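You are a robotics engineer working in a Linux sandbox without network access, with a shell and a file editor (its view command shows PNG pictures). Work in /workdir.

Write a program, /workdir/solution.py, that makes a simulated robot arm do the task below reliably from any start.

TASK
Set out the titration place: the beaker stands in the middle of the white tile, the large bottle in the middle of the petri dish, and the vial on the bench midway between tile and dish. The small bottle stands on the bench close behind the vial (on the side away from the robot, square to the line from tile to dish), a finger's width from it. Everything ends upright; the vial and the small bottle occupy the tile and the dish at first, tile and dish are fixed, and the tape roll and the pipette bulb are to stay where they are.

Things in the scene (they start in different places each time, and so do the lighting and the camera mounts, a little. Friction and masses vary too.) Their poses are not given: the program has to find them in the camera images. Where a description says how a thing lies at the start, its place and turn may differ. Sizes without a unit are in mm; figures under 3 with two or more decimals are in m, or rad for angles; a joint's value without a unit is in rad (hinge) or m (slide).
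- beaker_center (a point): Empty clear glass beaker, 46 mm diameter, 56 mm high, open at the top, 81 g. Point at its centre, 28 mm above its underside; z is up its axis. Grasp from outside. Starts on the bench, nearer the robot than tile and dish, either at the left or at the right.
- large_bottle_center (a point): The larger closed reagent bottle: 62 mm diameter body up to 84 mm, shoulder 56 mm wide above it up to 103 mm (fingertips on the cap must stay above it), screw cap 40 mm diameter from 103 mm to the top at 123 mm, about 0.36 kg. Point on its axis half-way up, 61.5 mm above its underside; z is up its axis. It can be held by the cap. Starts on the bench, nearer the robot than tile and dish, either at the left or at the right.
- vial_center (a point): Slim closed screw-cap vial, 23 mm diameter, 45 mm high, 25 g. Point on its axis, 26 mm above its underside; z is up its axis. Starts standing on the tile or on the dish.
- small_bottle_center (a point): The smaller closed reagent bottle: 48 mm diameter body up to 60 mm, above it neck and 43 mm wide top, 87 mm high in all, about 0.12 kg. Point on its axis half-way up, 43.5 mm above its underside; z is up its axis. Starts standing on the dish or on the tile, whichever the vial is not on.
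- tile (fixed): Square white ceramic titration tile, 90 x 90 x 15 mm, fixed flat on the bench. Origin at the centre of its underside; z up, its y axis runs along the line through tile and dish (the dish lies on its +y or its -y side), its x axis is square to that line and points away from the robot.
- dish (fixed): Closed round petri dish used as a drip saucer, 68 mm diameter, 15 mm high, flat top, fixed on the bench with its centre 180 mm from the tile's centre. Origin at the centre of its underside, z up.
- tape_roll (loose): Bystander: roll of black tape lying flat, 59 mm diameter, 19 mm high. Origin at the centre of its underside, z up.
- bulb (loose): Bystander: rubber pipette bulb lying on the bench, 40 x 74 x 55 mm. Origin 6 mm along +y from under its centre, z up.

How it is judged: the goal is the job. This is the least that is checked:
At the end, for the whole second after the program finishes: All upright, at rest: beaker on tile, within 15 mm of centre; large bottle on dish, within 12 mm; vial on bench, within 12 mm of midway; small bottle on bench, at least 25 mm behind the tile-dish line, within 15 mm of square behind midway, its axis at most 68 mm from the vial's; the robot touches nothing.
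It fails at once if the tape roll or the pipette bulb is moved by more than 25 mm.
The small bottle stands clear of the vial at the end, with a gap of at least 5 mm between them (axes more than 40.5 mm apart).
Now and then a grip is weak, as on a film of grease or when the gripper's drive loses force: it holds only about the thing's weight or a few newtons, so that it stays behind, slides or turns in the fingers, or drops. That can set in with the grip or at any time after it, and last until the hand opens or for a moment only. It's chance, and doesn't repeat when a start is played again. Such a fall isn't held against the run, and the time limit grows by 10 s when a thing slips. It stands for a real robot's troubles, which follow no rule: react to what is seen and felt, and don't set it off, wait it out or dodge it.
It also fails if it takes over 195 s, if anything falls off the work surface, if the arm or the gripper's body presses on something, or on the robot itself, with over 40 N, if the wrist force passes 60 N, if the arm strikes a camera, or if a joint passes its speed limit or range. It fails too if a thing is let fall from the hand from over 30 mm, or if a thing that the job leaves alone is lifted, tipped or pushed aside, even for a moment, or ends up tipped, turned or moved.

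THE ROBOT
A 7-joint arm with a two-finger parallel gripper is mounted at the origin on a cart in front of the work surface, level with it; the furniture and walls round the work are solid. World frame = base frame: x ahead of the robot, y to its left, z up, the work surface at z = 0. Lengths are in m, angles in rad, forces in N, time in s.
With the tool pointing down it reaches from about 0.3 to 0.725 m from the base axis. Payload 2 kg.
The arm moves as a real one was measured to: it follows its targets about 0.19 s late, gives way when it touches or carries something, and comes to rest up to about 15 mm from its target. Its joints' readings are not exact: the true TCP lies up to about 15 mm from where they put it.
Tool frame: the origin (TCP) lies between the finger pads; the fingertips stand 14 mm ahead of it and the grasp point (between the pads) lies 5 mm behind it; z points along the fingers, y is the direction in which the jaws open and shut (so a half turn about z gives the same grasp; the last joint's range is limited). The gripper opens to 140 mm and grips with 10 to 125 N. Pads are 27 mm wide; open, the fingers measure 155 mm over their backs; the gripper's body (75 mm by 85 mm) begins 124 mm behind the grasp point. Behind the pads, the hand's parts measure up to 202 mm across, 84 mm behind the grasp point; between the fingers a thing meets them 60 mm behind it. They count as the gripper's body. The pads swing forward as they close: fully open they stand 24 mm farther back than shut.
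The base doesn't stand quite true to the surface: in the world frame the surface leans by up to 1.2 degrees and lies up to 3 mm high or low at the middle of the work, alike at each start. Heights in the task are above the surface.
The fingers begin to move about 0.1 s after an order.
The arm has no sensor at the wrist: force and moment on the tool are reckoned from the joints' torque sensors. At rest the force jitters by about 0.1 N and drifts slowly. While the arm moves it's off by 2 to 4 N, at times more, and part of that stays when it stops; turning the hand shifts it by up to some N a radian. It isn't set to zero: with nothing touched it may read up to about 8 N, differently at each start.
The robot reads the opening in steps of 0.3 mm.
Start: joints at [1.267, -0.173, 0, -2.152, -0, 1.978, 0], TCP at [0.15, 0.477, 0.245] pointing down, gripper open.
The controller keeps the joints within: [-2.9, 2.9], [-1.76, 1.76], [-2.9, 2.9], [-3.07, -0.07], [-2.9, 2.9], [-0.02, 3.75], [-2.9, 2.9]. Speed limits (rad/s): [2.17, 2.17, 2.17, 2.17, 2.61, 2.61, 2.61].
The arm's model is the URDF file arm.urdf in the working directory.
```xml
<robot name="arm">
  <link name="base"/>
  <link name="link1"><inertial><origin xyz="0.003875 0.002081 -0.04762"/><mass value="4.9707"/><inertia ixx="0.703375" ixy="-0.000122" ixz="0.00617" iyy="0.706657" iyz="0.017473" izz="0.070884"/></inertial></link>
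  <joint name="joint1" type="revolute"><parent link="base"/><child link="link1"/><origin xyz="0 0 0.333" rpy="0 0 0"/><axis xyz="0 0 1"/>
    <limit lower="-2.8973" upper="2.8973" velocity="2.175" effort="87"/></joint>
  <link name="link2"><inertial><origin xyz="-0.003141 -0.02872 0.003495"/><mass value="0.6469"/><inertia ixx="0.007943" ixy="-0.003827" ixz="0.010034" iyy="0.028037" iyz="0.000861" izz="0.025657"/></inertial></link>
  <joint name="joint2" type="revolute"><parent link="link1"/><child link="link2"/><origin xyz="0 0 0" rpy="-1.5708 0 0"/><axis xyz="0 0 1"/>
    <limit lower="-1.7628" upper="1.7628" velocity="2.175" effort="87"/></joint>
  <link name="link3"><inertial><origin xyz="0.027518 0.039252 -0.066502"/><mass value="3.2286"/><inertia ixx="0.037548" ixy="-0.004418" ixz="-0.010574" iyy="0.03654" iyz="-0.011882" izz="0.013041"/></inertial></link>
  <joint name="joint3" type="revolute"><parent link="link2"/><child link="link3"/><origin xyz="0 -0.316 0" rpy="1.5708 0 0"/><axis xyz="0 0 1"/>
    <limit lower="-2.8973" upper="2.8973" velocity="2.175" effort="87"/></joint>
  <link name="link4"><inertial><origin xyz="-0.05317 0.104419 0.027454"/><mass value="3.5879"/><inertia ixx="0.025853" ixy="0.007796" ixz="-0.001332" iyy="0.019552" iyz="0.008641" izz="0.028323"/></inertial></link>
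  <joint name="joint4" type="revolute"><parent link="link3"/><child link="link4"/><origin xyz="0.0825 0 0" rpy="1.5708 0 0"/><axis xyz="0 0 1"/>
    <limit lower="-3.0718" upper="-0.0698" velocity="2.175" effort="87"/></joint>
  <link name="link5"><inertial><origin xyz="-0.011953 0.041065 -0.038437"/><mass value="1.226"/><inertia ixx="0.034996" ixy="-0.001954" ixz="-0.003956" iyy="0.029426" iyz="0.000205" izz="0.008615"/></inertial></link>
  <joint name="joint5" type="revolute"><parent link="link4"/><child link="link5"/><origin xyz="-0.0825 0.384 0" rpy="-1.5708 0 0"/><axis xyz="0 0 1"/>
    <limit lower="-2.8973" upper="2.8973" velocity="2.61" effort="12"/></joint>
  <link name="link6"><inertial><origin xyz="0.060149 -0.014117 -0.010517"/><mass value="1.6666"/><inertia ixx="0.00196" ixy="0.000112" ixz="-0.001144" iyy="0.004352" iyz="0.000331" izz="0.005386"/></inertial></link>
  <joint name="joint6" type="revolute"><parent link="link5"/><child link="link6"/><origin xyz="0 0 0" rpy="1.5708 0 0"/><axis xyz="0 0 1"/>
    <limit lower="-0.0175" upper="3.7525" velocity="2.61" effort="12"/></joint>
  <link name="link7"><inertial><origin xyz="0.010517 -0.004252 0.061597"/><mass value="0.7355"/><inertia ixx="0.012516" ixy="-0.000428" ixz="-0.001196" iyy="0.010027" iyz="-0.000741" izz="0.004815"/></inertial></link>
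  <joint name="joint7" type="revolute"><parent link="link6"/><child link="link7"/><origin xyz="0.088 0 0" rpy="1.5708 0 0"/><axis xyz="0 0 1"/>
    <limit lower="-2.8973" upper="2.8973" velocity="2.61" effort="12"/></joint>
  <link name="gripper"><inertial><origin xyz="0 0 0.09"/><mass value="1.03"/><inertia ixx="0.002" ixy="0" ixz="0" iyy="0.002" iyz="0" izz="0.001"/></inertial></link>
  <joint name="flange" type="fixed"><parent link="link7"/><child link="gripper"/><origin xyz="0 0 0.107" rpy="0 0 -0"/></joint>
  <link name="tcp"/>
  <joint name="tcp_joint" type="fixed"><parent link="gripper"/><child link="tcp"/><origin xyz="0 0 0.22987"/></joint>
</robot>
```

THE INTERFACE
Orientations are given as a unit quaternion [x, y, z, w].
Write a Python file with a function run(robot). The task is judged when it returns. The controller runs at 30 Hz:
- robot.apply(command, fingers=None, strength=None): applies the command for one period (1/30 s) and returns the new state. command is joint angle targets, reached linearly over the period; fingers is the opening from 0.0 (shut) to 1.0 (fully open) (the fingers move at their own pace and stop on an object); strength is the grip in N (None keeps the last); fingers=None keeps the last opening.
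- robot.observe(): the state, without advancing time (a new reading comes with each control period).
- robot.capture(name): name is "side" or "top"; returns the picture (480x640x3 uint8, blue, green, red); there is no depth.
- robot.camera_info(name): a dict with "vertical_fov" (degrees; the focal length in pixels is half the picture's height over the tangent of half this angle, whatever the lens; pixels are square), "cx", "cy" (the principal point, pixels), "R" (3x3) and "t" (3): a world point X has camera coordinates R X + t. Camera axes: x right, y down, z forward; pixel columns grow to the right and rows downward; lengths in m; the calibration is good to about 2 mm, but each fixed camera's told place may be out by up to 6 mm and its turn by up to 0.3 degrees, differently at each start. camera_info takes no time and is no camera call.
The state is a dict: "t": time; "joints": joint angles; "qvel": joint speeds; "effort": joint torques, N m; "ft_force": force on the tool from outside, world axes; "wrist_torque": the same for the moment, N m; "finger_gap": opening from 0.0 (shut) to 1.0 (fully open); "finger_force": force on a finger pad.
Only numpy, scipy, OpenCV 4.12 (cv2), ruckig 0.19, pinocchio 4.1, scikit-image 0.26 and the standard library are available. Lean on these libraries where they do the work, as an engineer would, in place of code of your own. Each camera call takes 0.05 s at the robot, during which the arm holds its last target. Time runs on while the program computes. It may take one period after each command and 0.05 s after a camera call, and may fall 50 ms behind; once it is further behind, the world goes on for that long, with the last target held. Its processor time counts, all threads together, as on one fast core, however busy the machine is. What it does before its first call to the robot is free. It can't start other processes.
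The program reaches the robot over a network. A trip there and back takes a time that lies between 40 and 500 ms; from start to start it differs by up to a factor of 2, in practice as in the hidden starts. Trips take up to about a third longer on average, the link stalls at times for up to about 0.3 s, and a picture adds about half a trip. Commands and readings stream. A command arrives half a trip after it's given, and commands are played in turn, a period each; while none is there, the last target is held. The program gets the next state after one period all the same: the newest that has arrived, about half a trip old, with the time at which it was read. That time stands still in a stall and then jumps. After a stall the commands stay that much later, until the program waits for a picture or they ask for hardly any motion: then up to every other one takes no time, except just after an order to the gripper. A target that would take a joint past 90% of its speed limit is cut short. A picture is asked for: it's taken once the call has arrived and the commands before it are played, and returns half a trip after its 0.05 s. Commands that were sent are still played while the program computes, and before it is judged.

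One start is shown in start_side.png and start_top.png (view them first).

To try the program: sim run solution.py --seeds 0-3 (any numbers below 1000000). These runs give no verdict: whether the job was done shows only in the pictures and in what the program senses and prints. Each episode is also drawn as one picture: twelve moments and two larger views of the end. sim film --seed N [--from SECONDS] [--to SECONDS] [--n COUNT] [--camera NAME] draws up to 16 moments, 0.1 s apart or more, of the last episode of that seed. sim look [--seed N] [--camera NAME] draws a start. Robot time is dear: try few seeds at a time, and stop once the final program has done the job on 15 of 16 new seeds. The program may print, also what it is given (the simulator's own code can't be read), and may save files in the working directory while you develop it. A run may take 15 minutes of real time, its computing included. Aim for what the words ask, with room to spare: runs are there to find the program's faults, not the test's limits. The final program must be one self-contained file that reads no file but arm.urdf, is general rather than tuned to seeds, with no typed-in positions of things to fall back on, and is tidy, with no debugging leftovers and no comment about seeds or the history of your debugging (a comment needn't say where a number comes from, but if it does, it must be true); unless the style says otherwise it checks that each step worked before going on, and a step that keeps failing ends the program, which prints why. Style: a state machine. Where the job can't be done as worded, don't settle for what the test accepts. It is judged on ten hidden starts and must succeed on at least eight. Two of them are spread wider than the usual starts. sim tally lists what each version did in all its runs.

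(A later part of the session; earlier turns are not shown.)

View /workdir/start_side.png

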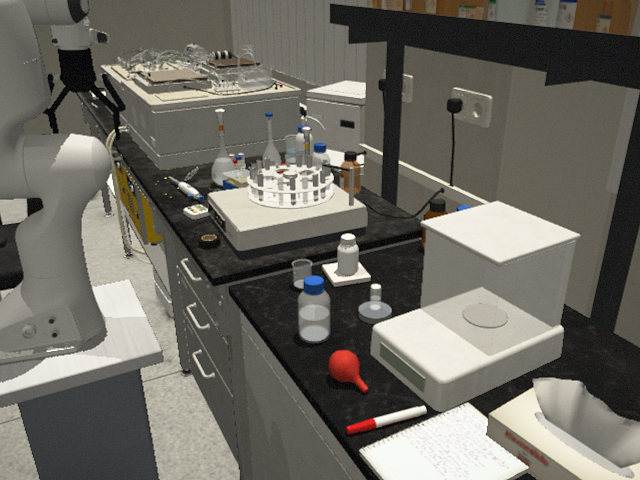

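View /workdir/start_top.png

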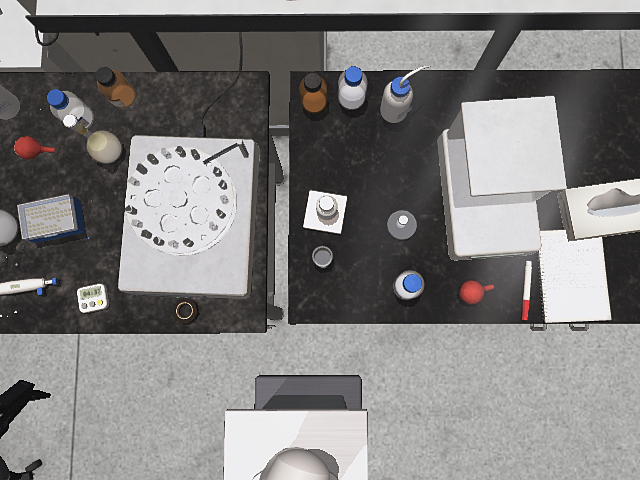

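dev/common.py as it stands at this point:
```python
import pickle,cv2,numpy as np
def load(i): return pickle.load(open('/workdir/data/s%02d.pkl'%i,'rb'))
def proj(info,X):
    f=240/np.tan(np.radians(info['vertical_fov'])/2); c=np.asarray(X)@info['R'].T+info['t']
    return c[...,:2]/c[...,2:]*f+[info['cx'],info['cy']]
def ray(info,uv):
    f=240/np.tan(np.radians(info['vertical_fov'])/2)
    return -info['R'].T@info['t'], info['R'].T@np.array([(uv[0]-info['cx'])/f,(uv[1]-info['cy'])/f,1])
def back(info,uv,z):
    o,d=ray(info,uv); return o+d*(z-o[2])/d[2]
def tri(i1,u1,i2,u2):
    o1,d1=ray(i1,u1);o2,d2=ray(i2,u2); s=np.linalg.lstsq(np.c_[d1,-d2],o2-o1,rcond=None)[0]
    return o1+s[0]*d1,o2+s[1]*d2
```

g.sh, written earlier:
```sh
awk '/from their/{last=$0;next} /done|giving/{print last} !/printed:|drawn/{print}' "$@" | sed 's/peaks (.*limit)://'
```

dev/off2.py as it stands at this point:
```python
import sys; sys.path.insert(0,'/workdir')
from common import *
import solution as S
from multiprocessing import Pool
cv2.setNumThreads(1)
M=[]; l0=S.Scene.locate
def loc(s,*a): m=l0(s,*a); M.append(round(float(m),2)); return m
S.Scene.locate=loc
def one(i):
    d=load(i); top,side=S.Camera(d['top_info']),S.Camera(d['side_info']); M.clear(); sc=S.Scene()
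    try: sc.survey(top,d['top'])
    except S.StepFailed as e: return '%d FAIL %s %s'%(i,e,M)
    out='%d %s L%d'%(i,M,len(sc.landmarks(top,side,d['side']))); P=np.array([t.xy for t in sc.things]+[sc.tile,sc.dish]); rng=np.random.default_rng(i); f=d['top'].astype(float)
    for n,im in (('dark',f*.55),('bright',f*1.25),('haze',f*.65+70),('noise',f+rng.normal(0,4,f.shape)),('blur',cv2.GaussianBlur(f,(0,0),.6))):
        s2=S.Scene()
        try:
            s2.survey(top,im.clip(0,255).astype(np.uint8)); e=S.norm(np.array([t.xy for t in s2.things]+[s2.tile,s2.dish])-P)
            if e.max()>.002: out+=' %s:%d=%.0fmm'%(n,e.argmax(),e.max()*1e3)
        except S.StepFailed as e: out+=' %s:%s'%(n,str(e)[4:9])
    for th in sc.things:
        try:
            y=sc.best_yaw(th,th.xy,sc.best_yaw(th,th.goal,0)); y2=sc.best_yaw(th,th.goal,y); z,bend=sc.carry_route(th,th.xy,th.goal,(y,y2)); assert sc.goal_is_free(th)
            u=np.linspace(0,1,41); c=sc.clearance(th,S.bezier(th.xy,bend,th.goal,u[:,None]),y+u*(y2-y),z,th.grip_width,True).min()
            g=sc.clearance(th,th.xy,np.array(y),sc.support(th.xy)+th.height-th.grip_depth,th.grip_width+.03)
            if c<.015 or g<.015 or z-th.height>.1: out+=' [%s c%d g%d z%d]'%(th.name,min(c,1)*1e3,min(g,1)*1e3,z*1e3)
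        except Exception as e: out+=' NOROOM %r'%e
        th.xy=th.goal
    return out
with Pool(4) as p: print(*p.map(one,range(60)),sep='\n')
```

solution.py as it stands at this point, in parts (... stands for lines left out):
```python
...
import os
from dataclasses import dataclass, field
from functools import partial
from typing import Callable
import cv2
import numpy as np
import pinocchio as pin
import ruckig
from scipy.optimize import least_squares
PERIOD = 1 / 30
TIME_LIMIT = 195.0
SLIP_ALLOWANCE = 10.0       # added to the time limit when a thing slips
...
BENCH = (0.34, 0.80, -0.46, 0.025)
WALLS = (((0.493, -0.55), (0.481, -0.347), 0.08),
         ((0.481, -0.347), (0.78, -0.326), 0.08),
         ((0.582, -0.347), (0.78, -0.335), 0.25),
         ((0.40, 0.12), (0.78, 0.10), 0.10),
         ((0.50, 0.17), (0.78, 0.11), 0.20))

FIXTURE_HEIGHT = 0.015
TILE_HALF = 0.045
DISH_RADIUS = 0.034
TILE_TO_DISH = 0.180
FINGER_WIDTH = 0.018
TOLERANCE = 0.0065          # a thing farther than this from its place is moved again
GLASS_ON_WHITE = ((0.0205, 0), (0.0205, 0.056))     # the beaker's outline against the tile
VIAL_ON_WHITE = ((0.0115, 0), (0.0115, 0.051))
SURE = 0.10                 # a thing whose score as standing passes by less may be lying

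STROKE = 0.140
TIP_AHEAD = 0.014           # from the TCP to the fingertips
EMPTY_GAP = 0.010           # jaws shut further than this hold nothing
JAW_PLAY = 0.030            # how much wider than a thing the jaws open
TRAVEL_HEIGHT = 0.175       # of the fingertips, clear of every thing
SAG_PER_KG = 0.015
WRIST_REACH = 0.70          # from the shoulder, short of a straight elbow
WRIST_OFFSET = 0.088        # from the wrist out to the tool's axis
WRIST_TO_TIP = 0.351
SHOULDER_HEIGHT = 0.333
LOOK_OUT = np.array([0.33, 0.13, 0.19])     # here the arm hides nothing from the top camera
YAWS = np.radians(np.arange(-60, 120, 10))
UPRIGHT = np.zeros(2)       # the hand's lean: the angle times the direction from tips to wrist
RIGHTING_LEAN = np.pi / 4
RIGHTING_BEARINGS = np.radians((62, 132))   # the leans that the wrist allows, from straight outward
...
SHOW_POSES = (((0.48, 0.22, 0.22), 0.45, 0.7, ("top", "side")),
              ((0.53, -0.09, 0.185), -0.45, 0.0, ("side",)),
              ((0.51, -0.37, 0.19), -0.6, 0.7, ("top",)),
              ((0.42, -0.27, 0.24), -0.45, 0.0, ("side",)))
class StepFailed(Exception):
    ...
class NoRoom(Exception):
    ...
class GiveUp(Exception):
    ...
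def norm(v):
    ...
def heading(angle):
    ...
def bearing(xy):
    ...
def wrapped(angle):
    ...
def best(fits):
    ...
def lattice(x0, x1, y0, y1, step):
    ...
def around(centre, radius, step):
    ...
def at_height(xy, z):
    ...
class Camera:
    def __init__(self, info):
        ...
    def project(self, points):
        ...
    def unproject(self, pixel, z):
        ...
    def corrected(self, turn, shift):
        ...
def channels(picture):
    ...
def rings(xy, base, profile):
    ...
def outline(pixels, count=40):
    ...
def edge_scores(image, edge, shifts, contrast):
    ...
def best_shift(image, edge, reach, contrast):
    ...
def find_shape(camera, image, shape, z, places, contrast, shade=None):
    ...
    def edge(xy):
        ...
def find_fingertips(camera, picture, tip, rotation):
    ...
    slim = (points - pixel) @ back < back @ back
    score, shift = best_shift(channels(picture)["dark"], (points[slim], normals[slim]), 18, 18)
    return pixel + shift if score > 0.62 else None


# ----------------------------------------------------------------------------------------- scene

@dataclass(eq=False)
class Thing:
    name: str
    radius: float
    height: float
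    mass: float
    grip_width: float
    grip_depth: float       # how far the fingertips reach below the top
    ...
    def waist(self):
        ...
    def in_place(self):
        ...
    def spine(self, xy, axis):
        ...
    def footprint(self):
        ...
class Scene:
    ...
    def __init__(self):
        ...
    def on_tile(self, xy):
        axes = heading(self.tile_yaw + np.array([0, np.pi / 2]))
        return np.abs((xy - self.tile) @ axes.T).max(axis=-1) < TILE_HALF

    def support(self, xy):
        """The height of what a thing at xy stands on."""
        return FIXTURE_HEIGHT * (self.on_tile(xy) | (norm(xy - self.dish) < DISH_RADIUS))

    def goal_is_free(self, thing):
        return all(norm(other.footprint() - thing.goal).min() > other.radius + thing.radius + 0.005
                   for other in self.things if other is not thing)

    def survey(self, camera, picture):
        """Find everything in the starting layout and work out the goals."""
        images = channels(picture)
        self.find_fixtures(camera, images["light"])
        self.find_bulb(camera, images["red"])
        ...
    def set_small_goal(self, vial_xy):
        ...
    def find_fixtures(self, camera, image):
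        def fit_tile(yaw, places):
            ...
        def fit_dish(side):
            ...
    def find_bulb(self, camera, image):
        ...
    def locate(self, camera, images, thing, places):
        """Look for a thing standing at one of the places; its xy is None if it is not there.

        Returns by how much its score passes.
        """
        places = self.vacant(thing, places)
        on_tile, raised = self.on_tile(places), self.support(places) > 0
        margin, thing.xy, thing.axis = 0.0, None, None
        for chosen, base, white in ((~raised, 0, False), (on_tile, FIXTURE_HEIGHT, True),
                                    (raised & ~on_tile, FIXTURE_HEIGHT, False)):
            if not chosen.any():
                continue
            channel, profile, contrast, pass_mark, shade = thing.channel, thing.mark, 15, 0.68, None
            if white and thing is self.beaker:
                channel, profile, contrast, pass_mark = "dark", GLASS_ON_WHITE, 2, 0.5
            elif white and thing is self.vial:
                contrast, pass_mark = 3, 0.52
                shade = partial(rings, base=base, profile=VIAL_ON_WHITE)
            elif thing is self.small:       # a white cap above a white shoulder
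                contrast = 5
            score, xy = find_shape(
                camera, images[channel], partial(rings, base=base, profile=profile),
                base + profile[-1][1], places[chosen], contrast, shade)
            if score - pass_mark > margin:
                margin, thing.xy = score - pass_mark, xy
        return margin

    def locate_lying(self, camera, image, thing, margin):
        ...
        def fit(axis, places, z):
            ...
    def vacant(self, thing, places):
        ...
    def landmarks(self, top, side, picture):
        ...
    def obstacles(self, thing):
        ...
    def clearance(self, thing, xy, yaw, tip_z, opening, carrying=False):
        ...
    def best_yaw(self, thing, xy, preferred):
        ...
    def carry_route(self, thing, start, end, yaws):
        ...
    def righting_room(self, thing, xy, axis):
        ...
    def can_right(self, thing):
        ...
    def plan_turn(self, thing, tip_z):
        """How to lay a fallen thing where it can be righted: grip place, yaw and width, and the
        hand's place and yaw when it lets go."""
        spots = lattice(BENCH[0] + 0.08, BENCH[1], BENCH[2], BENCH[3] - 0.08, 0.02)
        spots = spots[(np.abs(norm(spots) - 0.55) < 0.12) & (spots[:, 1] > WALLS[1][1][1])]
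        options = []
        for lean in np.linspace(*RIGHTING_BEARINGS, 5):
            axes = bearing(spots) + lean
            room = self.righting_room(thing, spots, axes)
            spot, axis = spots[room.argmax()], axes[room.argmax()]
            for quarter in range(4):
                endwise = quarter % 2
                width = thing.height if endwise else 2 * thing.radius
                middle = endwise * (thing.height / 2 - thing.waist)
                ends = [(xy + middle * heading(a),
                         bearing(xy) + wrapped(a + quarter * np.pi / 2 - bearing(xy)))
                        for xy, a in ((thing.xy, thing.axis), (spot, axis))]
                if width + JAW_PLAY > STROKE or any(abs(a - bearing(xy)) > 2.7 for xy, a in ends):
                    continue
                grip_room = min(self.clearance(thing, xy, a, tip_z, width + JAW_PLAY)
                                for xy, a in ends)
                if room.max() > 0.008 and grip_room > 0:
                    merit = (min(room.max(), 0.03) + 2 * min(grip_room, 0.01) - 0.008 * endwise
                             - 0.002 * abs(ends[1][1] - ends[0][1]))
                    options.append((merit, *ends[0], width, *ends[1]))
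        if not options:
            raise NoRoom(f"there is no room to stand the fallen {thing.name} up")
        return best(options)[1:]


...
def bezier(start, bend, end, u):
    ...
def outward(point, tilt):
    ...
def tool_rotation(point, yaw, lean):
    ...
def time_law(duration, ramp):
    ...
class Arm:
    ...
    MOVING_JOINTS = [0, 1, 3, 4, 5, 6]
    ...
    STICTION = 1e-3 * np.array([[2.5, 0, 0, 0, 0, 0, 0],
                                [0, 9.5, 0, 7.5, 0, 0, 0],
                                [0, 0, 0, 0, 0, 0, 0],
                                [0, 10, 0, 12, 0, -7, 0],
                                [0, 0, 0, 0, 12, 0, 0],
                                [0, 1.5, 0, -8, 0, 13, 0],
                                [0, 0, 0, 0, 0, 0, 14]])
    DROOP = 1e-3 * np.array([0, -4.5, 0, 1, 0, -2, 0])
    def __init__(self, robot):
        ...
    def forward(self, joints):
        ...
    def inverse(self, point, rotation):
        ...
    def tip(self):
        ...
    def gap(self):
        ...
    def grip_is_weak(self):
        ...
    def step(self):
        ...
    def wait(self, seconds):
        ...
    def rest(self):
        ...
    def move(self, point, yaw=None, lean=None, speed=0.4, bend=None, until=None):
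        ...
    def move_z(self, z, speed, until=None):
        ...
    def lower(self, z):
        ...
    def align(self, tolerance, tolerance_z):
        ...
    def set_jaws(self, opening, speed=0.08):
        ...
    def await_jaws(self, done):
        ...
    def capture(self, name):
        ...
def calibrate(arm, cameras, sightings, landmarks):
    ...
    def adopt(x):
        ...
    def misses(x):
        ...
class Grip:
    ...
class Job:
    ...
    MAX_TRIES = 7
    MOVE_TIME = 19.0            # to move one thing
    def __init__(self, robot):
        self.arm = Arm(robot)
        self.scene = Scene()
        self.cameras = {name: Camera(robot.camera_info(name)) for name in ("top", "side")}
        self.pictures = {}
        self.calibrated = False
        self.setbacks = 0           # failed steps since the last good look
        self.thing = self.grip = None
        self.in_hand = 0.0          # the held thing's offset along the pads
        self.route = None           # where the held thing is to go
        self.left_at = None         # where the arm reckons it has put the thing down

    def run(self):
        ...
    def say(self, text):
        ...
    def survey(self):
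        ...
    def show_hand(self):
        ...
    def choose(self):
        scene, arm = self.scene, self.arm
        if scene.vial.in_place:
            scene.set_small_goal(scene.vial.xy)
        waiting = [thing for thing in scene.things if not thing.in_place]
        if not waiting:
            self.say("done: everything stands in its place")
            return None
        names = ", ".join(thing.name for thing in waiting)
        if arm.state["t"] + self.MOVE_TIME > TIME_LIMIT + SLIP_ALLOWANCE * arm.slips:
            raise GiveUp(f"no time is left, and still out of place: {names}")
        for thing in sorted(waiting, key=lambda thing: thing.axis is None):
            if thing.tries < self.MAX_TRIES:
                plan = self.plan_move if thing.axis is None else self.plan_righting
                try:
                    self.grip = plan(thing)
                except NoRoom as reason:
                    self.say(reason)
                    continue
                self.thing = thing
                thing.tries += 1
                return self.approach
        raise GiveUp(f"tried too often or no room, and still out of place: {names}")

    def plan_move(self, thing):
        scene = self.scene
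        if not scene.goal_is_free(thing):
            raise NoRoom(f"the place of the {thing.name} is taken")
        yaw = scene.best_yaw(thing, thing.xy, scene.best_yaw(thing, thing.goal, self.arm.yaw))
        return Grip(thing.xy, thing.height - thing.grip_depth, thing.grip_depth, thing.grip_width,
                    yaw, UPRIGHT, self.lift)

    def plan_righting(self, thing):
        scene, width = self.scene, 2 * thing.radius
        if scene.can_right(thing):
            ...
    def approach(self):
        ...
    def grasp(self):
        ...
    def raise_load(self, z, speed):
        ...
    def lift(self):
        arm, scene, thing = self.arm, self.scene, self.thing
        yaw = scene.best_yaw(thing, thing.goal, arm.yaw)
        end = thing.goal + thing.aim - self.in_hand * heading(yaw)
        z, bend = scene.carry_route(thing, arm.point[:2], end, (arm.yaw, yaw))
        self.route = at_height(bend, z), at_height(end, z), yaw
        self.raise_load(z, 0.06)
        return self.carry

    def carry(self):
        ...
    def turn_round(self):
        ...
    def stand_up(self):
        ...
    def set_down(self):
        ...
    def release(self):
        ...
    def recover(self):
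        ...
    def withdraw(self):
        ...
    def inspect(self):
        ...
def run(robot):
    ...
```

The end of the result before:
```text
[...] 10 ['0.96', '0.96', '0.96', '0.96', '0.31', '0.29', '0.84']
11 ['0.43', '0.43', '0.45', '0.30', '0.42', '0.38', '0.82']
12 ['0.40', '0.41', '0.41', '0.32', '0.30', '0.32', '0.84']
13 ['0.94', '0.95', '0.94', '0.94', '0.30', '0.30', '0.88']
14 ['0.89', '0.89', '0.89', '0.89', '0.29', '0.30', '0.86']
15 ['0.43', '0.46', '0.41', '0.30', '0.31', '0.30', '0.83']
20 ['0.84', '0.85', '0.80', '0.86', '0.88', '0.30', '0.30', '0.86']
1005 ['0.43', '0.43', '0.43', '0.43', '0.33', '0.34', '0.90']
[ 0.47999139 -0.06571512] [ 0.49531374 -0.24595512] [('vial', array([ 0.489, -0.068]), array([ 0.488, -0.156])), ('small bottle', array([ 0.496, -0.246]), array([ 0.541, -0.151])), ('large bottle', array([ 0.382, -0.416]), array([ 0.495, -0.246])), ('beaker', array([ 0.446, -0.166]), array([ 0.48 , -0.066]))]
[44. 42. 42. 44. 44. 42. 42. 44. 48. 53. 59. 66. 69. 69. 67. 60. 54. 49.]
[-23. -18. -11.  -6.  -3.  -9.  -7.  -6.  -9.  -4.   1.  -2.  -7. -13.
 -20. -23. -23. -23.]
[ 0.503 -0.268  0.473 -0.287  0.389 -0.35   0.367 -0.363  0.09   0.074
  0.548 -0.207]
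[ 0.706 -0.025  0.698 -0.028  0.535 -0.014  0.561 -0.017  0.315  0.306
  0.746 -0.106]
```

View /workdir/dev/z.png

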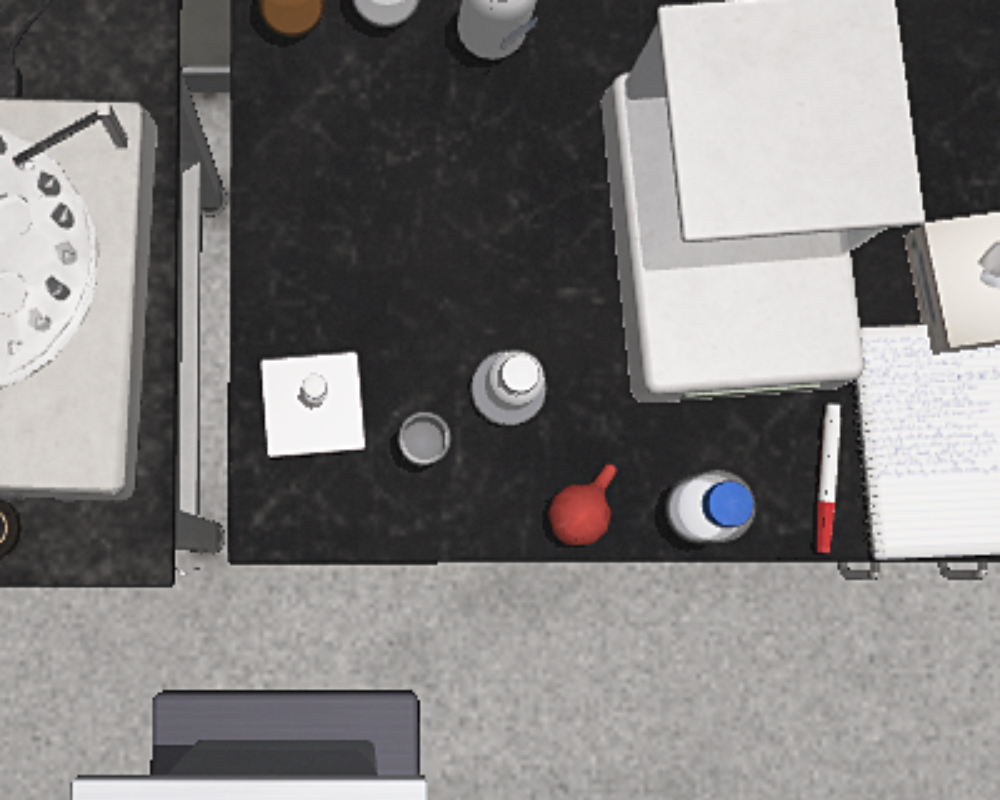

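```bash
cd /workdir && cp solution.py dev/v11.py && python3 - <<'E'
s=open('solution.py').read()
def rep(a,b):
    global s
    assert s.count(a)==1,a
    s=s.replace(a,b)
rep('''GLASS_ON_WHITE = ((0.0205, 0), (0.0205, 0.056))     # the beaker's outline against the tile
VIAL_ON_WHITE = ((0.0115, 0), (0.0115, 0.051))
''','''BEAKER_MOUTH = ((0.0192, 0.056),)       # on the tile, the one edge that no shadow disguises
VIAL_ON_WHITE = ((0.0115, 0), (0.0115, 0.051))
''')
rep('''"dark", GLASS_ON_WHITE, 2, 0.5''','''"dark", BEAKER_MOUTH, 2, 0.6''')
rep('''    def goal_is_free(self, thing):
        return all(norm(other.footprint() - thing.goal).min() > other.radius + thing.radius + 0.005
                   for other in self.things if other is not thing)
''','''    def blockers(self, thing):
        """The things that are on a thing's goal, or are close to it and do not belong there."""
        def in_the_way(other):
            gap = norm(other.footprint() - thing.goal).min() - other.radius - thing.radius
            return gap < (0.005 if norm(other.xy - other.goal) < 0.02 else 0.025)

        return [other for other in self.things if other is not thing and in_the_way(other)]

    def parking_place(self, thing):
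        """A nearby place on the bench with room all round, also when the others are set out."""
        spots = open_bench()
        centres, radii, _ = self.obstacles(thing)
        centres = np.vstack([centres, *(other.goal for other in self.things)])
        radii = np.append(radii, [other.radius for other in self.things])
        room = (norm(spots[:, None] - centres) - radii).min(axis=1) - thing.radius
        if room.max() < 0.03:
            raise NoRoom(f"there is nowhere to put the {thing.name} aside")
        return spots[np.argmax(np.minimum(room, 0.045) - 0.03 * norm(spots - thing.xy))]
''')
rep('''        spots = lattice(BENCH[0] + 0.08, BENCH[1], BENCH[2], BENCH[3] - 0.08, 0.02)
        spots = spots[(np.abs(norm(spots) - 0.55) < 0.12) & (spots[:, 1] > WALLS[1][1][1])]
        options = []
''','''        spots, options = open_bench(), []
''')
rep('''@dataclass(eq=False)
class Thing:''','''def open_bench():
    """Places in easy reach, well away from the bench's edges and short of the balance."""
    spots = lattice(BENCH[0] + 0.08, BENCH[1], BENCH[2], BENCH[3] - 0.08, 0.02)
    return spots[(np.abs(norm(spots) - 0.55) < 0.12) & (spots[:, 1] > WALLS[1][1][1])]


@dataclass(eq=False)
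class Thing:''')
rep('''        for thing in sorted(waiting, key=lambda thing: thing.axis is None):
            if thing.tries < self.MAX_TRIES:
                plan = self.plan_move if thing.axis is None else self.plan_righting
                try:''','''        plans = ([(self.plan_righting, thing) for thing in waiting if thing.axis is not None]
                 + [(self.plan_placing, thing) for thing in waiting if thing.axis is None]
                 + [(self.plan_parking, other) for thing in waiting
                    for other in scene.blockers(thing) if other.axis is None])
        for plan, thing in plans:
            if thing.tries < self.MAX_TRIES:
                try:''')
rep('''    def plan_move(self, thing):
        scene = self.scene
        if not scene.goal_is_free(thing):
            raise NoRoom(f"the place of the {thing.name} is taken")
        yaw = scene.best_yaw(thing, thing.xy, scene.best_yaw(thing, thing.goal, self.arm.yaw))
''','''    def plan_placing(self, thing):
        if self.scene.blockers(thing):
            raise NoRoom(f"the place of the {thing.name} is not free yet")
        return self.plan_move(thing, thing.goal)

    def plan_parking(self, thing):
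        self.say(f"putting the {thing.name} aside")
        return self.plan_move(thing, self.scene.parking_place(thing))

    def plan_move(self, thing, destination):
        scene, self.destination = self.scene, destination
        yaw = scene.best_yaw(thing, thing.xy, scene.best_yaw(thing, destination, self.arm.yaw))
''')
rep('''        yaw = scene.best_yaw(thing, thing.goal, arm.yaw)
        end = thing.goal + thing.aim - self.in_hand * heading(yaw)
''','''        yaw = scene.best_yaw(thing, self.destination, arm.yaw)
        # The arm's own error counts only across the jaws: along the pads it cancels between
        # picking up and setting down.
        across = heading(yaw + np.pi / 2)
        end = self.destination + (thing.aim @ across) * across - self.in_hand * heading(yaw)
''')
rep('''        self.route = None           # where the held thing is to go
''','''        self.destination = None     # of a standing thing
        self.route = None           # where the hand is to go with it
''')
open('solution.py','w').write(s)
E
sed -i 's/assert sc.goal_is_free(th)/assert not sc.blockers(th)/' dev/off2.py
cat > dev/pk.py <<'E'
import sys; sys.path.insert(0,'/workdir')
from common import *
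import solution as S, types, time
rng=np.random.default_rng(0); bad=0; parks=0; N=0; worst=[]
def play(sc):
    j=S.Job.__new__(S.Job); j.scene=sc; j.arm=types.SimpleNamespace(state={'t':0},slips=0,yaw=0.); log=[]; j.say=log.append; seq=[]; cl=1
    while j.choose():
        th=j.thing; y=j.grip.yaw; y2=sc.best_yaw(th,j.destination,y); z,bend=sc.carry_route(th,th.xy,j.destination,(y,y2))
        u=np.linspace(0,1,41); cl=min(cl,sc.clearance(th,S.bezier(th.xy,bend,j.destination,u[:,None]),y+u*(y2-y),z,th.grip_width,True).min())
        seq.append(th.name[0].upper() if j.destination is th.goal else th.name[0]); th.xy=j.destination.copy()
    return ''.join(seq),cl
import copy,collections
C=collections.Counter()
scs=[]
for i in range(0,60,2):
    d=load(i); c=S.Scene(); c.survey(S.Camera(d['top_info']),d['top']); scs.append(c)
scs.append(pickle.load(open('bk.pkl','rb'))[-1][2]); print('1005',play(copy.deepcopy(scs[-1])))
for c in scs:
    C['plain '+play(copy.deepcopy(c))[0]]+=1
    for k in range(6):
        s=copy.deepcopy(c); th=(s.large,s.beaker)[k%2]
        for _ in range(200):
            p=s.vial.goal+[-rng.uniform(.02,.07),rng.uniform(-.04,.04)]; ce,r,_=s.obstacles(th)
            if (S.norm(ce-p)-r-th.radius).min()>.008: break
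        else: continue
        th.xy=p
        try: q,cl=play(s); C[q]+=1; worst.append(cl)
        except S.GiveUp as e: C[str(e)]+=1
print(C); print(np.sort(worst)[:10].round(3))
E
cd dev; python3 pk.py; python3 off2.py | grep -v '^[0-9]* \[[0-9., ]*\] L[0-9]\( bright:[a-z ]*\)\?$'
```

```text
Traceback (most recent call last):
  File "/workdir/dev/pk.py", line 17, in <module>
    scs.append(pickle.load(open('bk.pkl','rb'))[-1][2]); print('1005',play(copy.deepcopy(scs[-1])))
                                                                      ~~~~^^^^^^^^^^^^^^^^^^^^^^^^
  File "/workdir/dev/pk.py", line 7, in play
    while j.choose():
          ~~~~~~~~^^
  File "/workdir/solution.py", line 910, in choose
    raise GiveUp(f"tried too often or no room, and still out of place: {names}")
solution.GiveUp: tried too often or no room, and still out of place: vial
```

```bash
cd /workdir && python3 - <<'E'
s=open('solution.py').read()
def rep(a,b):
    global s
    assert s.count(a)==1,a
    s=s.replace(a,b)
rep('''        plans = ([(self.plan_righting, thing) for thing in waiting if thing.axis is not None]
                 + [(self.plan_placing, thing) for thing in waiting if thing.axis is None]
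                 + [(self.plan_parking, other) for thing in waiting
                    for other in scene.blockers(thing) if other.axis is None])
        for plan, thing in plans:
''','''        for plan, thing in self.options(waiting):
''')
rep('''    def plan_placing(self, thing):
''','''    def options(self, waiting):
        """What could be done next, as (planner, thing), the most pressing first."""
        scene = self.scene

        def parkings(thing):
            return [(self.plan_parking, other) for other in scene.blockers(thing)
                    if other.axis is None]

        yield from ((self.plan_righting, thing) for thing in waiting if thing.axis is not None)
        # The vial goes first, as the others in their places leave the hand no room round it.
        if scene.vial in waiting:
            yield from parkings(scene.vial)
        yield from ((self.plan_placing, thing) for thing in waiting if thing.axis is None)
        for thing in waiting:
            yield from parkings(thing)

    def plan_placing(self, thing):
''')
open('solution.py','w').write(s)
E
cd dev; python3 pk.py; python3 off2.py | grep -v '^[0-9]* \[[0-9., ]*\] L[0-9]\( bright:[a-z ]*\)\?$'
```

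```text
1005 ('bVSLB', np.float64(0.01800000000000005))
Counter({'lVSLB': 81, 'bVSLB': 56, 'VSLB': 43, 'plain VSLB': 30, 'VSBL': 3, 'plain bVSLB': 1})
[0.006 0.008 0.009 0.011 0.013 0.013 0.013 0.013 0.014 0.015]
```

```bash
cd /workdir && awk 'length>100' solution.py; python3 -m pyflakes solution.py 2>&1 | head; sim run solution.py --seeds 1005
```

```text
seed 1005: ran (114.96 s, 2.33 s of it while the program computed)
  peaks (forces smoothed over 0.04 s; joint_speed as a share of its limit): {'wrist_N': 8.7, 'joint_speed': 0.61}
  printed:
    [ 14.2 s] calibrated on 5 sightings of the fingertips
    [ 14.2 s] putting the beaker aside
    [ 33.4 s] from their places: vial 87.4 mm, small bottle 105.5 mm, large bottle 204.4 mm, beaker 138.1 mm
    [ 51.5 s] from their places: vial 1.6 mm, small bottle 105.5 mm, large bottle 204.4 mm, beaker 138.1 mm
    [ 69.0 s] from their places: vial 1.6 mm, small bottle 1.0 mm, large bottle 204.4 mm, beaker 138.1 mm
    [ 89.7 s] from their places: vial 1.6 mm, small bottle 1.0 mm, large bottle 1.6 mm, beaker 138.1 mm
    [113.3 s] from their places: vial 1.6 mm, small bottle 1.0 mm, large bottle 1.6 mm, beaker 3.2 mm
    [113.3 s] done: everything stands in its place
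seed 1005 drawn, picture: /workdir/pics/film_103_1005.png
1 run
```

View /workdir/pics/film_103_1005.png

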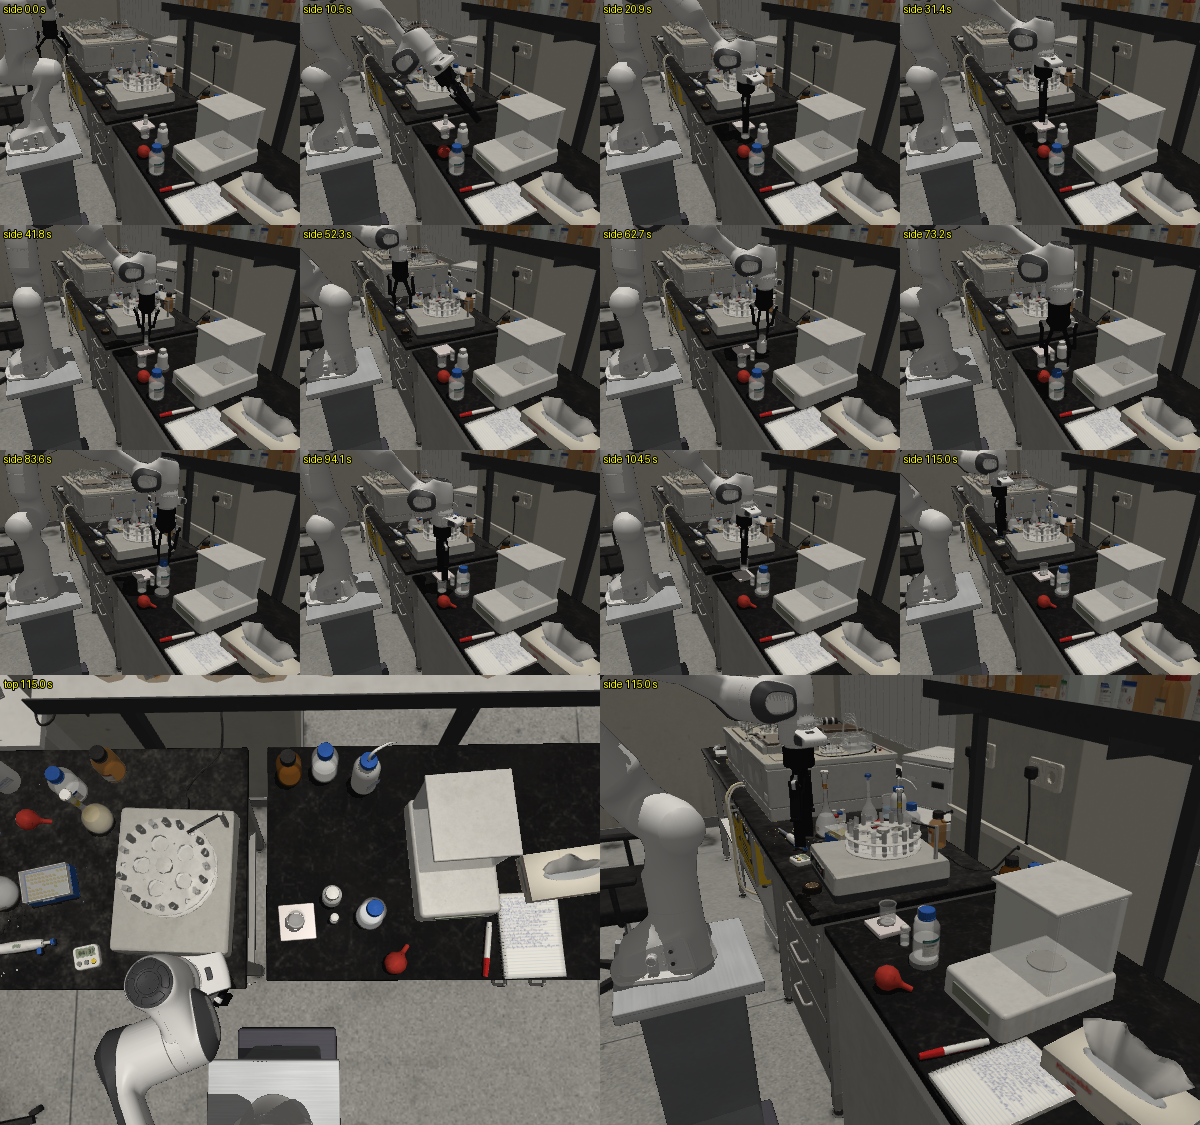

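```bash
cd /workdir && md5sum solution.py; sim run solution.py --seeds 1008-1015 > dev/fin2.log; bash dev/g.sh dev/fin2.log
```

```text
d081482b73ffff55d107f6433044f9c1  solution.py
seed 1008: ran (98.45 s, 2.34 s of it while the program computed)
   {'wrist_N': 8.47, 'joint_speed': 0.69}
    [ 14.6 s] calibrated on 5 sightings of the fingertips
    [ 96.8 s] from their places: vial 2.9 mm, small bottle 4.7 mm, large bottle 2.9 mm, beaker 3.3 mm
    [ 96.8 s] done: everything stands in its place
seed 1009: ran (90.02 s, 2.21 s of it while the program computed)
   {'wrist_N': 7.44, 'joint_speed': 0.59}
    [ 12.0 s] calibrated on 5 sightings of the fingertips
    [ 19.8 s] grasp: the grip on the vial is weak
    [ 88.5 s] from their places: vial 2.9 mm, small bottle 2.8 mm, large bottle 2.0 mm, beaker 2.4 mm
    [ 88.5 s] done: everything stands in its place
seed 1010: ran (91.92 s, 2.26 s of it while the program computed)
   {'wrist_N': 7.65, 'joint_speed': 0.59}
    [ 13.7 s] calibrated on 5 sightings of the fingertips
    [ 90.3 s] from their places: vial 1.7 mm, small bottle 1.6 mm, large bottle 1.4 mm, beaker 4.1 mm
    [ 90.3 s] done: everything stands in its place
seed 1011: ran (81.68 s, 2.17 s of it while the program computed)
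   {'wrist_N': 6.83, 'joint_speed': 0.61}
    [ 12.4 s] calibrated on 5 sightings of the fingertips
    [ 80.1 s] from their places: vial 3.4 mm, small bottle 3.3 mm, large bottle 3.1 mm, beaker 4.7 mm
    [ 80.1 s] done: everything stands in its place
seed 1012: ran (124.07 s, 2.42 s of it while the program computed)
   {'wrist_N': 7.49, 'joint_speed': 0.63}
    [ 15.0 s] calibrated on 5 sightings of the fingertips
    [ 22.9 s] lift: the grip on the vial has gone weak
    [ 54.9 s] grasp: the grip on the small bottle is weak
    [122.4 s] from their places: vial 1.9 mm, small bottle 2.2 mm, large bottle 1.1 mm, beaker 2.5 mm
    [122.4 s] done: everything stands in its place
seed 1013: ran (96.25 s, 2.08 s of it while the program computed)
   {'wrist_N': 7.49, 'joint_speed': 0.59}
    [ 12.6 s] calibrated on 5 sightings of the fingertips
    [ 19.6 s] lift: the grip on the vial has gone weak
    [ 94.7 s] from their places: vial 2.4 mm, small bottle 2.3 mm, large bottle 2.5 mm, beaker 3.2 mm
    [ 94.7 s] done: everything stands in its place
seed 1014: ran (81.91 s, 2.0 s of it while the program computed)
   {'wrist_N': 7.86, 'joint_speed': 0.58}
    [ 12.6 s] calibrated on 5 sightings of the fingertips
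    [ 80.4 s] from their places: vial 3.2 mm, small bottle 1.4 mm, large bottle 2.4 mm, beaker 3.9 mm
    [ 80.4 s] done: everything stands in its place
seed 1015: ran (97.01 s, 1.99 s of it while the program computed)
   {'wrist_N': 8.7, 'joint_speed': 0.58}
    [ 14.2 s] calibrated on 5 sightings of the fingertips
    [ 95.4 s] from their places: vial 2.9 mm, small bottle 1.8 mm, large bottle 0.9 mm, beaker 0.2 mm
    [ 95.4 s] done: everything stands in its place
8 run
```

```bash
cd /workdir && sim run solution.py --seeds 1016-1023 > dev/fin3.log; bash dev/g.sh dev/fin3.log
python3 - <<'E'
import cv2,glob,numpy as np
T=[];Sd=[]
for s in range(1008,1024):
    im=cv2.imread(sorted(glob.glob(f'/workdir/pics/film_*_{s}.png'))[-1])
    t=cv2.resize(im[780:1000,250:470],(330,330)); cv2.putText(t,str(s),(5,18),0,.6,(0,255,255),2); T.append(t)
    t=cv2.resize(im[830:1050,810:1060],(330,290)); cv2.putText(t,str(s),(5,18),0,.6,(0,255,255),2); Sd.append(t)
for n,L in (('z',T),('z2',Sd)): cv2.imwrite(f'/workdir/dev/{n}.png',np.vstack([np.hstack(L[i:i+4]) for i in range(0,16,4)]))
E
```

View /workdir/dev/z.png

View /workdir/dev/z2.png

```text
seed 1016: ran (110.19 s, 2.66 s of it while the program computed)
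   {'wrist_N': 8.24, 'joint_speed': 0.64}
    [ 12.5 s] calibrated on 5 sightings of the fingertips
    [ 55.8 s] lift: the grip on the large bottle has gone weak
    [ 68.2 s] lift: the large bottle slipped out of the fingers
    [108.7 s] from their places: vial 2.2 mm, small bottle 2.8 mm, large bottle 1.9 mm, beaker 2.4 mm
    [108.7 s] done: everything stands in its place
seed 1017: ran (96.94 s, 2.41 s of it while the program computed)
   {'wrist_N': 7.35, 'joint_speed': 0.58}
    [ 12.5 s] calibrated on 5 sightings of the fingertips
    [ 38.1 s] lift: the grip on the small bottle has gone weak
    [ 95.4 s] from their places: vial 2.4 mm, small bottle 1.9 mm, large bottle 2.5 mm, beaker 3.3 mm
    [ 95.4 s] done: everything stands in its place
seed 1018: ran (81.29 s, 2.02 s of it while the program computed)
   {'wrist_N': 7.68, 'joint_speed': 0.7}
    [ 12.8 s] calibrated on 5 sightings of the fingertips
    [ 79.7 s] from their places: vial 4.1 mm, small bottle 3.5 mm, large bottle 3.1 mm, beaker 1.7 mm
    [ 79.7 s] done: everything stands in its place
seed 1019: ran (91.1 s, 2.11 s of it while the program computed)
   {'wrist_N': 8.31, 'joint_speed': 0.66}
    [ 13.7 s] calibrated on 5 sightings of the fingertips
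    [ 89.5 s] from their places: vial 3.0 mm, small bottle 2.3 mm, large bottle 4.2 mm, beaker 2.7 mm
    [ 89.5 s] done: everything stands in its place
seed 1020: ran (104.17 s, 2.52 s of it while the program computed)
   {'wrist_N': 9.05, 'joint_speed': 0.71}
    [ 13.2 s] calibrated on 5 sightings of the fingertips
    [ 13.2 s] putting the beaker aside
    [102.6 s] from their places: vial 3.2 mm, small bottle 2.8 mm, large bottle 1.6 mm, beaker 0.9 mm
    [102.6 s] done: everything stands in its place
seed 1021: ran (105.32 s, 2.38 s of it while the program computed)
   {'wrist_N': 8.67, 'joint_speed': 0.58}
    [ 13.8 s] calibrated on 5 sightings of the fingertips
    [ 55.4 s] grasp: the grip on the large bottle is weak
    [103.7 s] from their places: vial 3.6 mm, small bottle 3.0 mm, large bottle 0.9 mm, beaker 3.1 mm
    [103.7 s] done: everything stands in its place
seed 1022: ran (79.71 s, 2.17 s of it while the program computed)
   {'wrist_N': 7.27, 'joint_speed': 0.68}
    [ 12.1 s] calibrated on 5 sightings of the fingertips
    [ 78.2 s] from their places: vial 1.0 mm, small bottle 1.5 mm, large bottle 1.5 mm, beaker 1.9 mm
    [ 78.2 s] done: everything stands in its place
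seed 1023: ran (98.41 s, 2.41 s of it while the program computed)
   {'wrist_N': 7.05, 'joint_speed': 0.61}
    [ 13.6 s] calibrated on 5 sightings of the fingertips
    [ 21.9 s] lift: the grip on the vial has gone weak
    [ 96.8 s] from their places: vial 0.8 mm, small bottle 2.3 mm, large bottle 2.3 mm, beaker 2.8 mm
    [ 96.8 s] done: everything stands in its place
8 run
```

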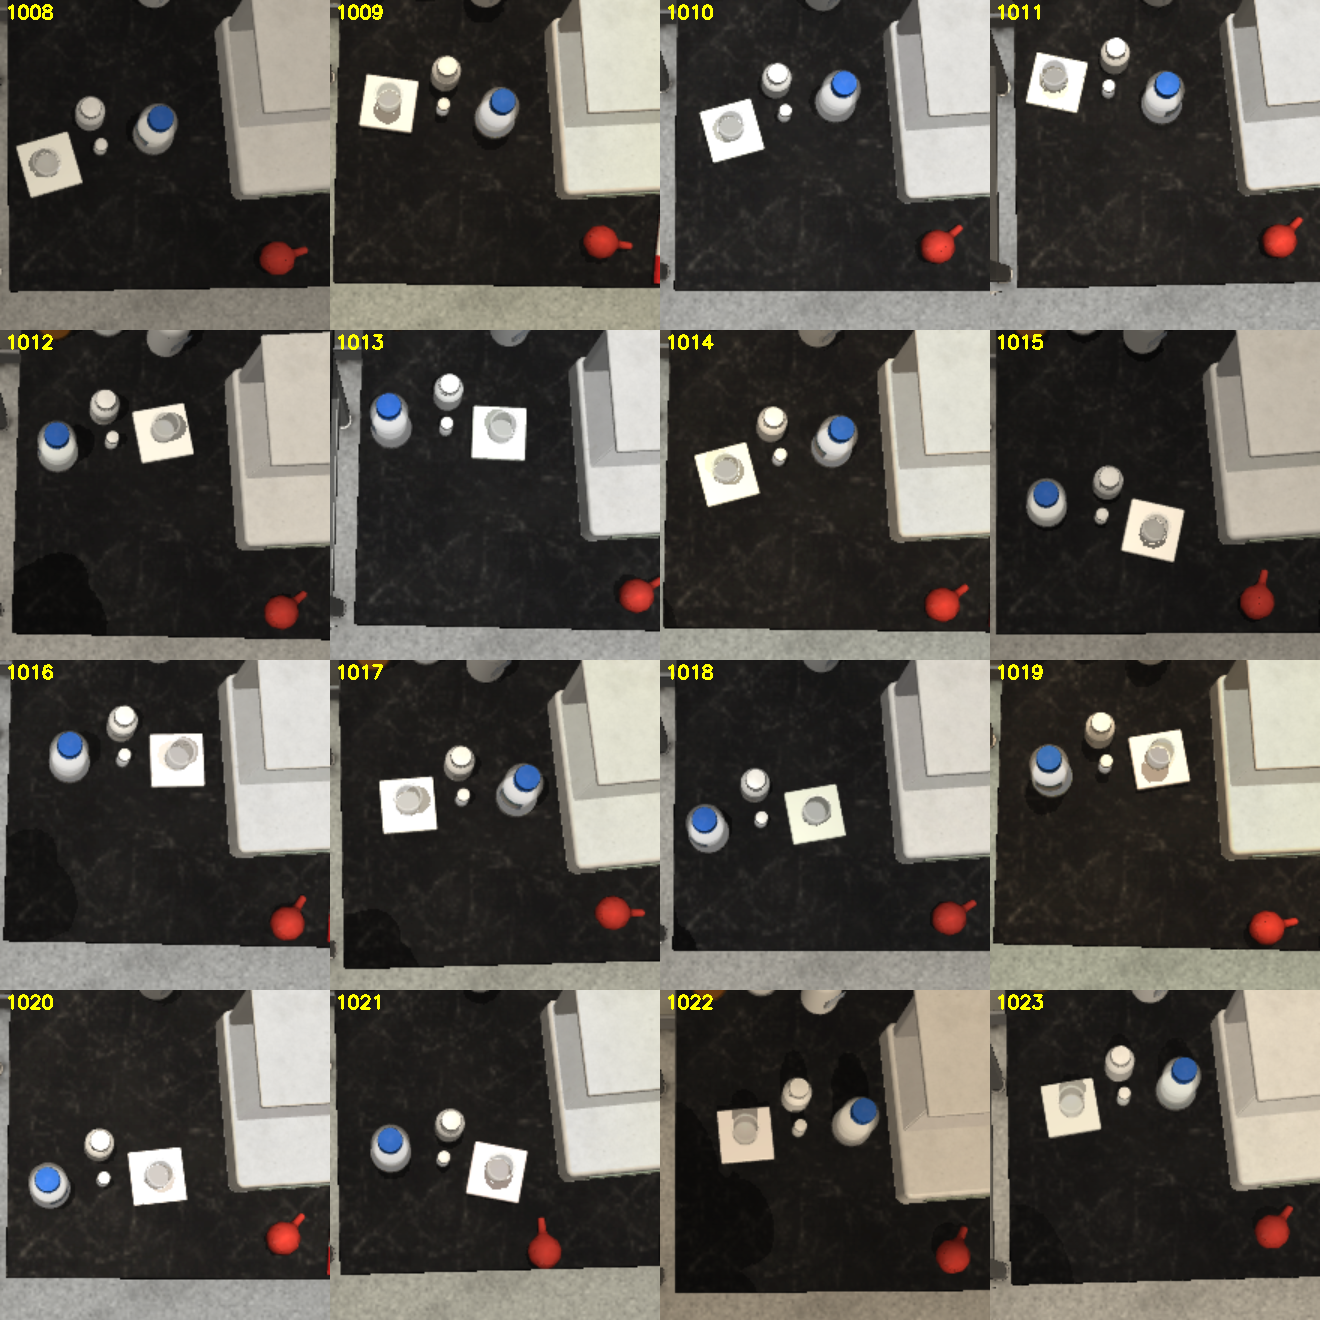

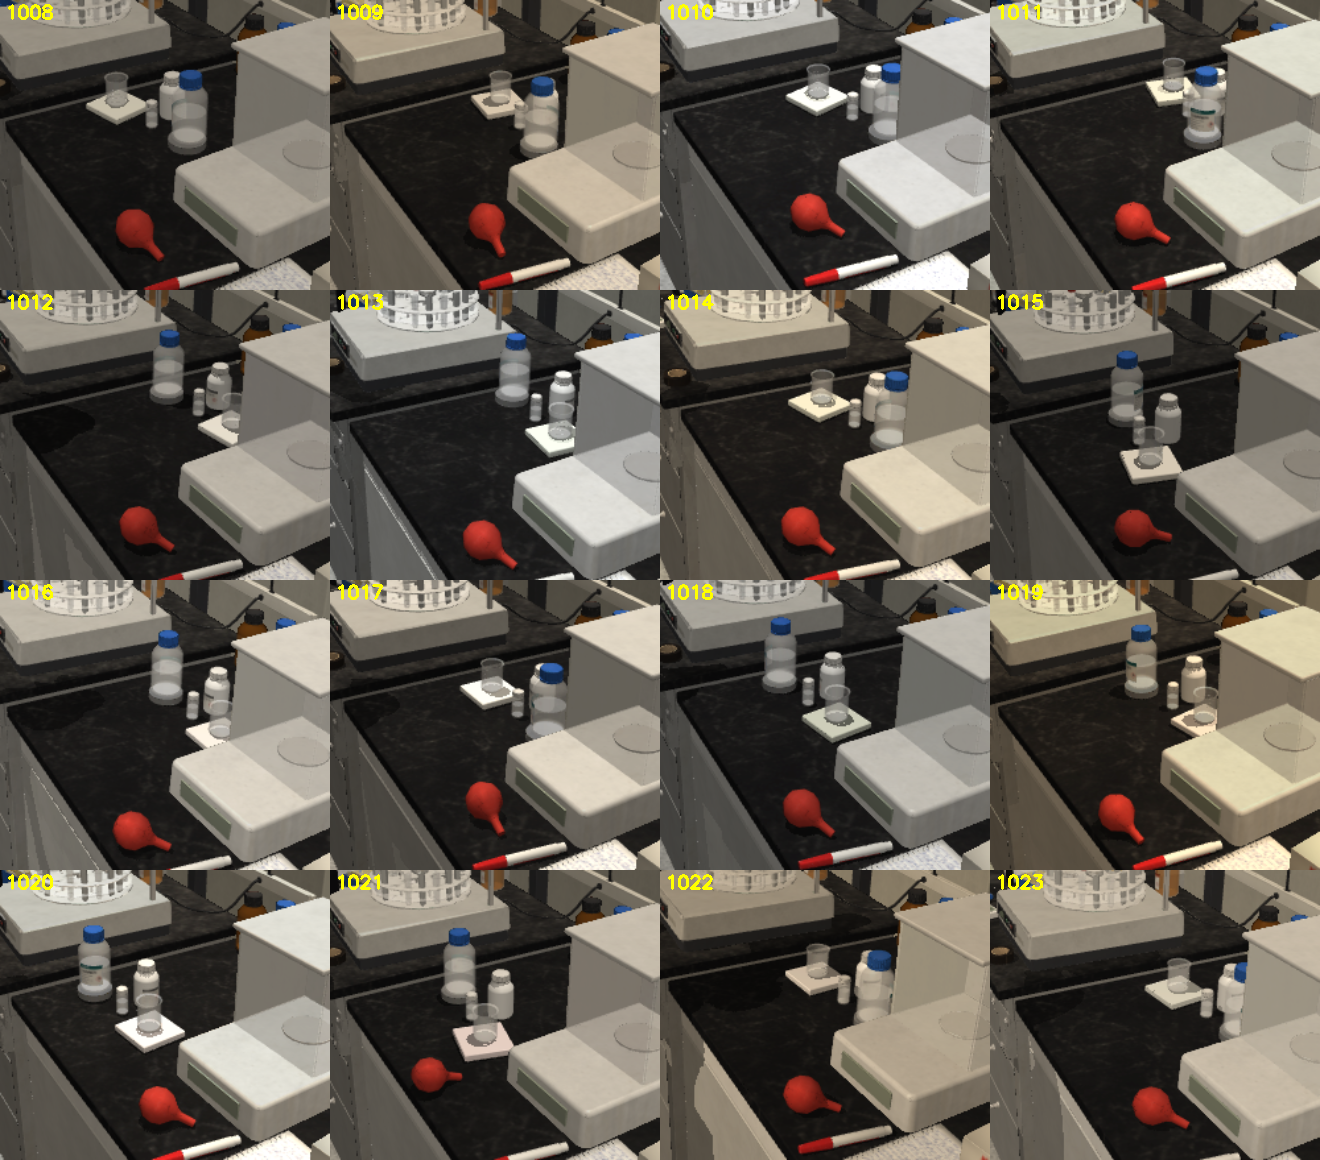

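```bash
cd /workdir && md5sum solution.py; wc -l solution.py; grep -n -i 'dbg\|seed\|debug\|todo\|pickle\|imwrite' solution.py; sim tally | tail -3; cat dev/fin2.log dev/fin3.log | grep -c 'weak\|slipped'; cat dev/fin2.log dev/fin3.log | grep -c 'from their'; sed -n '/^seed 1016: ran/,/^seed 1017: ran/p' dev/fin3.log
```

```text
d081482b73ffff55d107f6433044f9c1  solution.py
1096 solution.py
version 11, solution.py: 8 runs, on seeds 1000-1007; peak wrist force 9 N, highest fall 0 mm, largest shift of a thing to be left alone 0 mm
version 12, dev/w2.py: 1 runs, on seeds 1005; peak wrist force 8 N, highest fall 0 mm, largest shift of a thing to be left alone 0 mm
version 13, solution.py as it stands: 17 runs, on seeds 1005,1008-1023; peak wrist force 9 N, highest fall 0 mm, largest shift of a thing to be left alone 0 mm
9
74
seed 1016: ran (110.19 s, 2.66 s of it while the program computed)
  peaks (forces smoothed over 0.04 s; joint_speed as a share of its limit): {'wrist_N': 8.24, 'joint_speed': 0.64}
  printed:
    [ 12.5 s] calibrated on 5 sightings of the fingertips
    [ 29.6 s] from their places: vial 2.2 mm, small bottle 109.8 mm, large bottle 233.4 mm, beaker 295.3 mm
    [ 48.1 s] from their places: vial 2.2 mm, small bottle 2.8 mm, large bottle 233.4 mm, beaker 295.3 mm
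    [ 55.8 s] lift: the grip on the large bottle has gone weak
    [ 60.5 s] from their places: vial 2.2 mm, small bottle 2.8 mm, large bottle 233.2 mm, beaker 295.3 mm
    [ 68.2 s] lift: the large bottle slipped out of the fingers
    [ 71.0 s] from their places: vial 2.2 mm, small bottle 2.8 mm, large bottle 233.2 mm, beaker 295.3 mm
    [ 89.2 s] from their places: vial 2.2 mm, small bottle 2.8 mm, large bottle 1.9 mm, beaker 295.3 mm
    [108.7 s] from their places: vial 2.2 mm, small bottle 2.8 mm, large bottle 1.9 mm, beaker 2.4 mm
    [108.7 s] done: everything stands in its place
seed 1017: ran (96.94 s, 2.41 s of it while the program computed)
```

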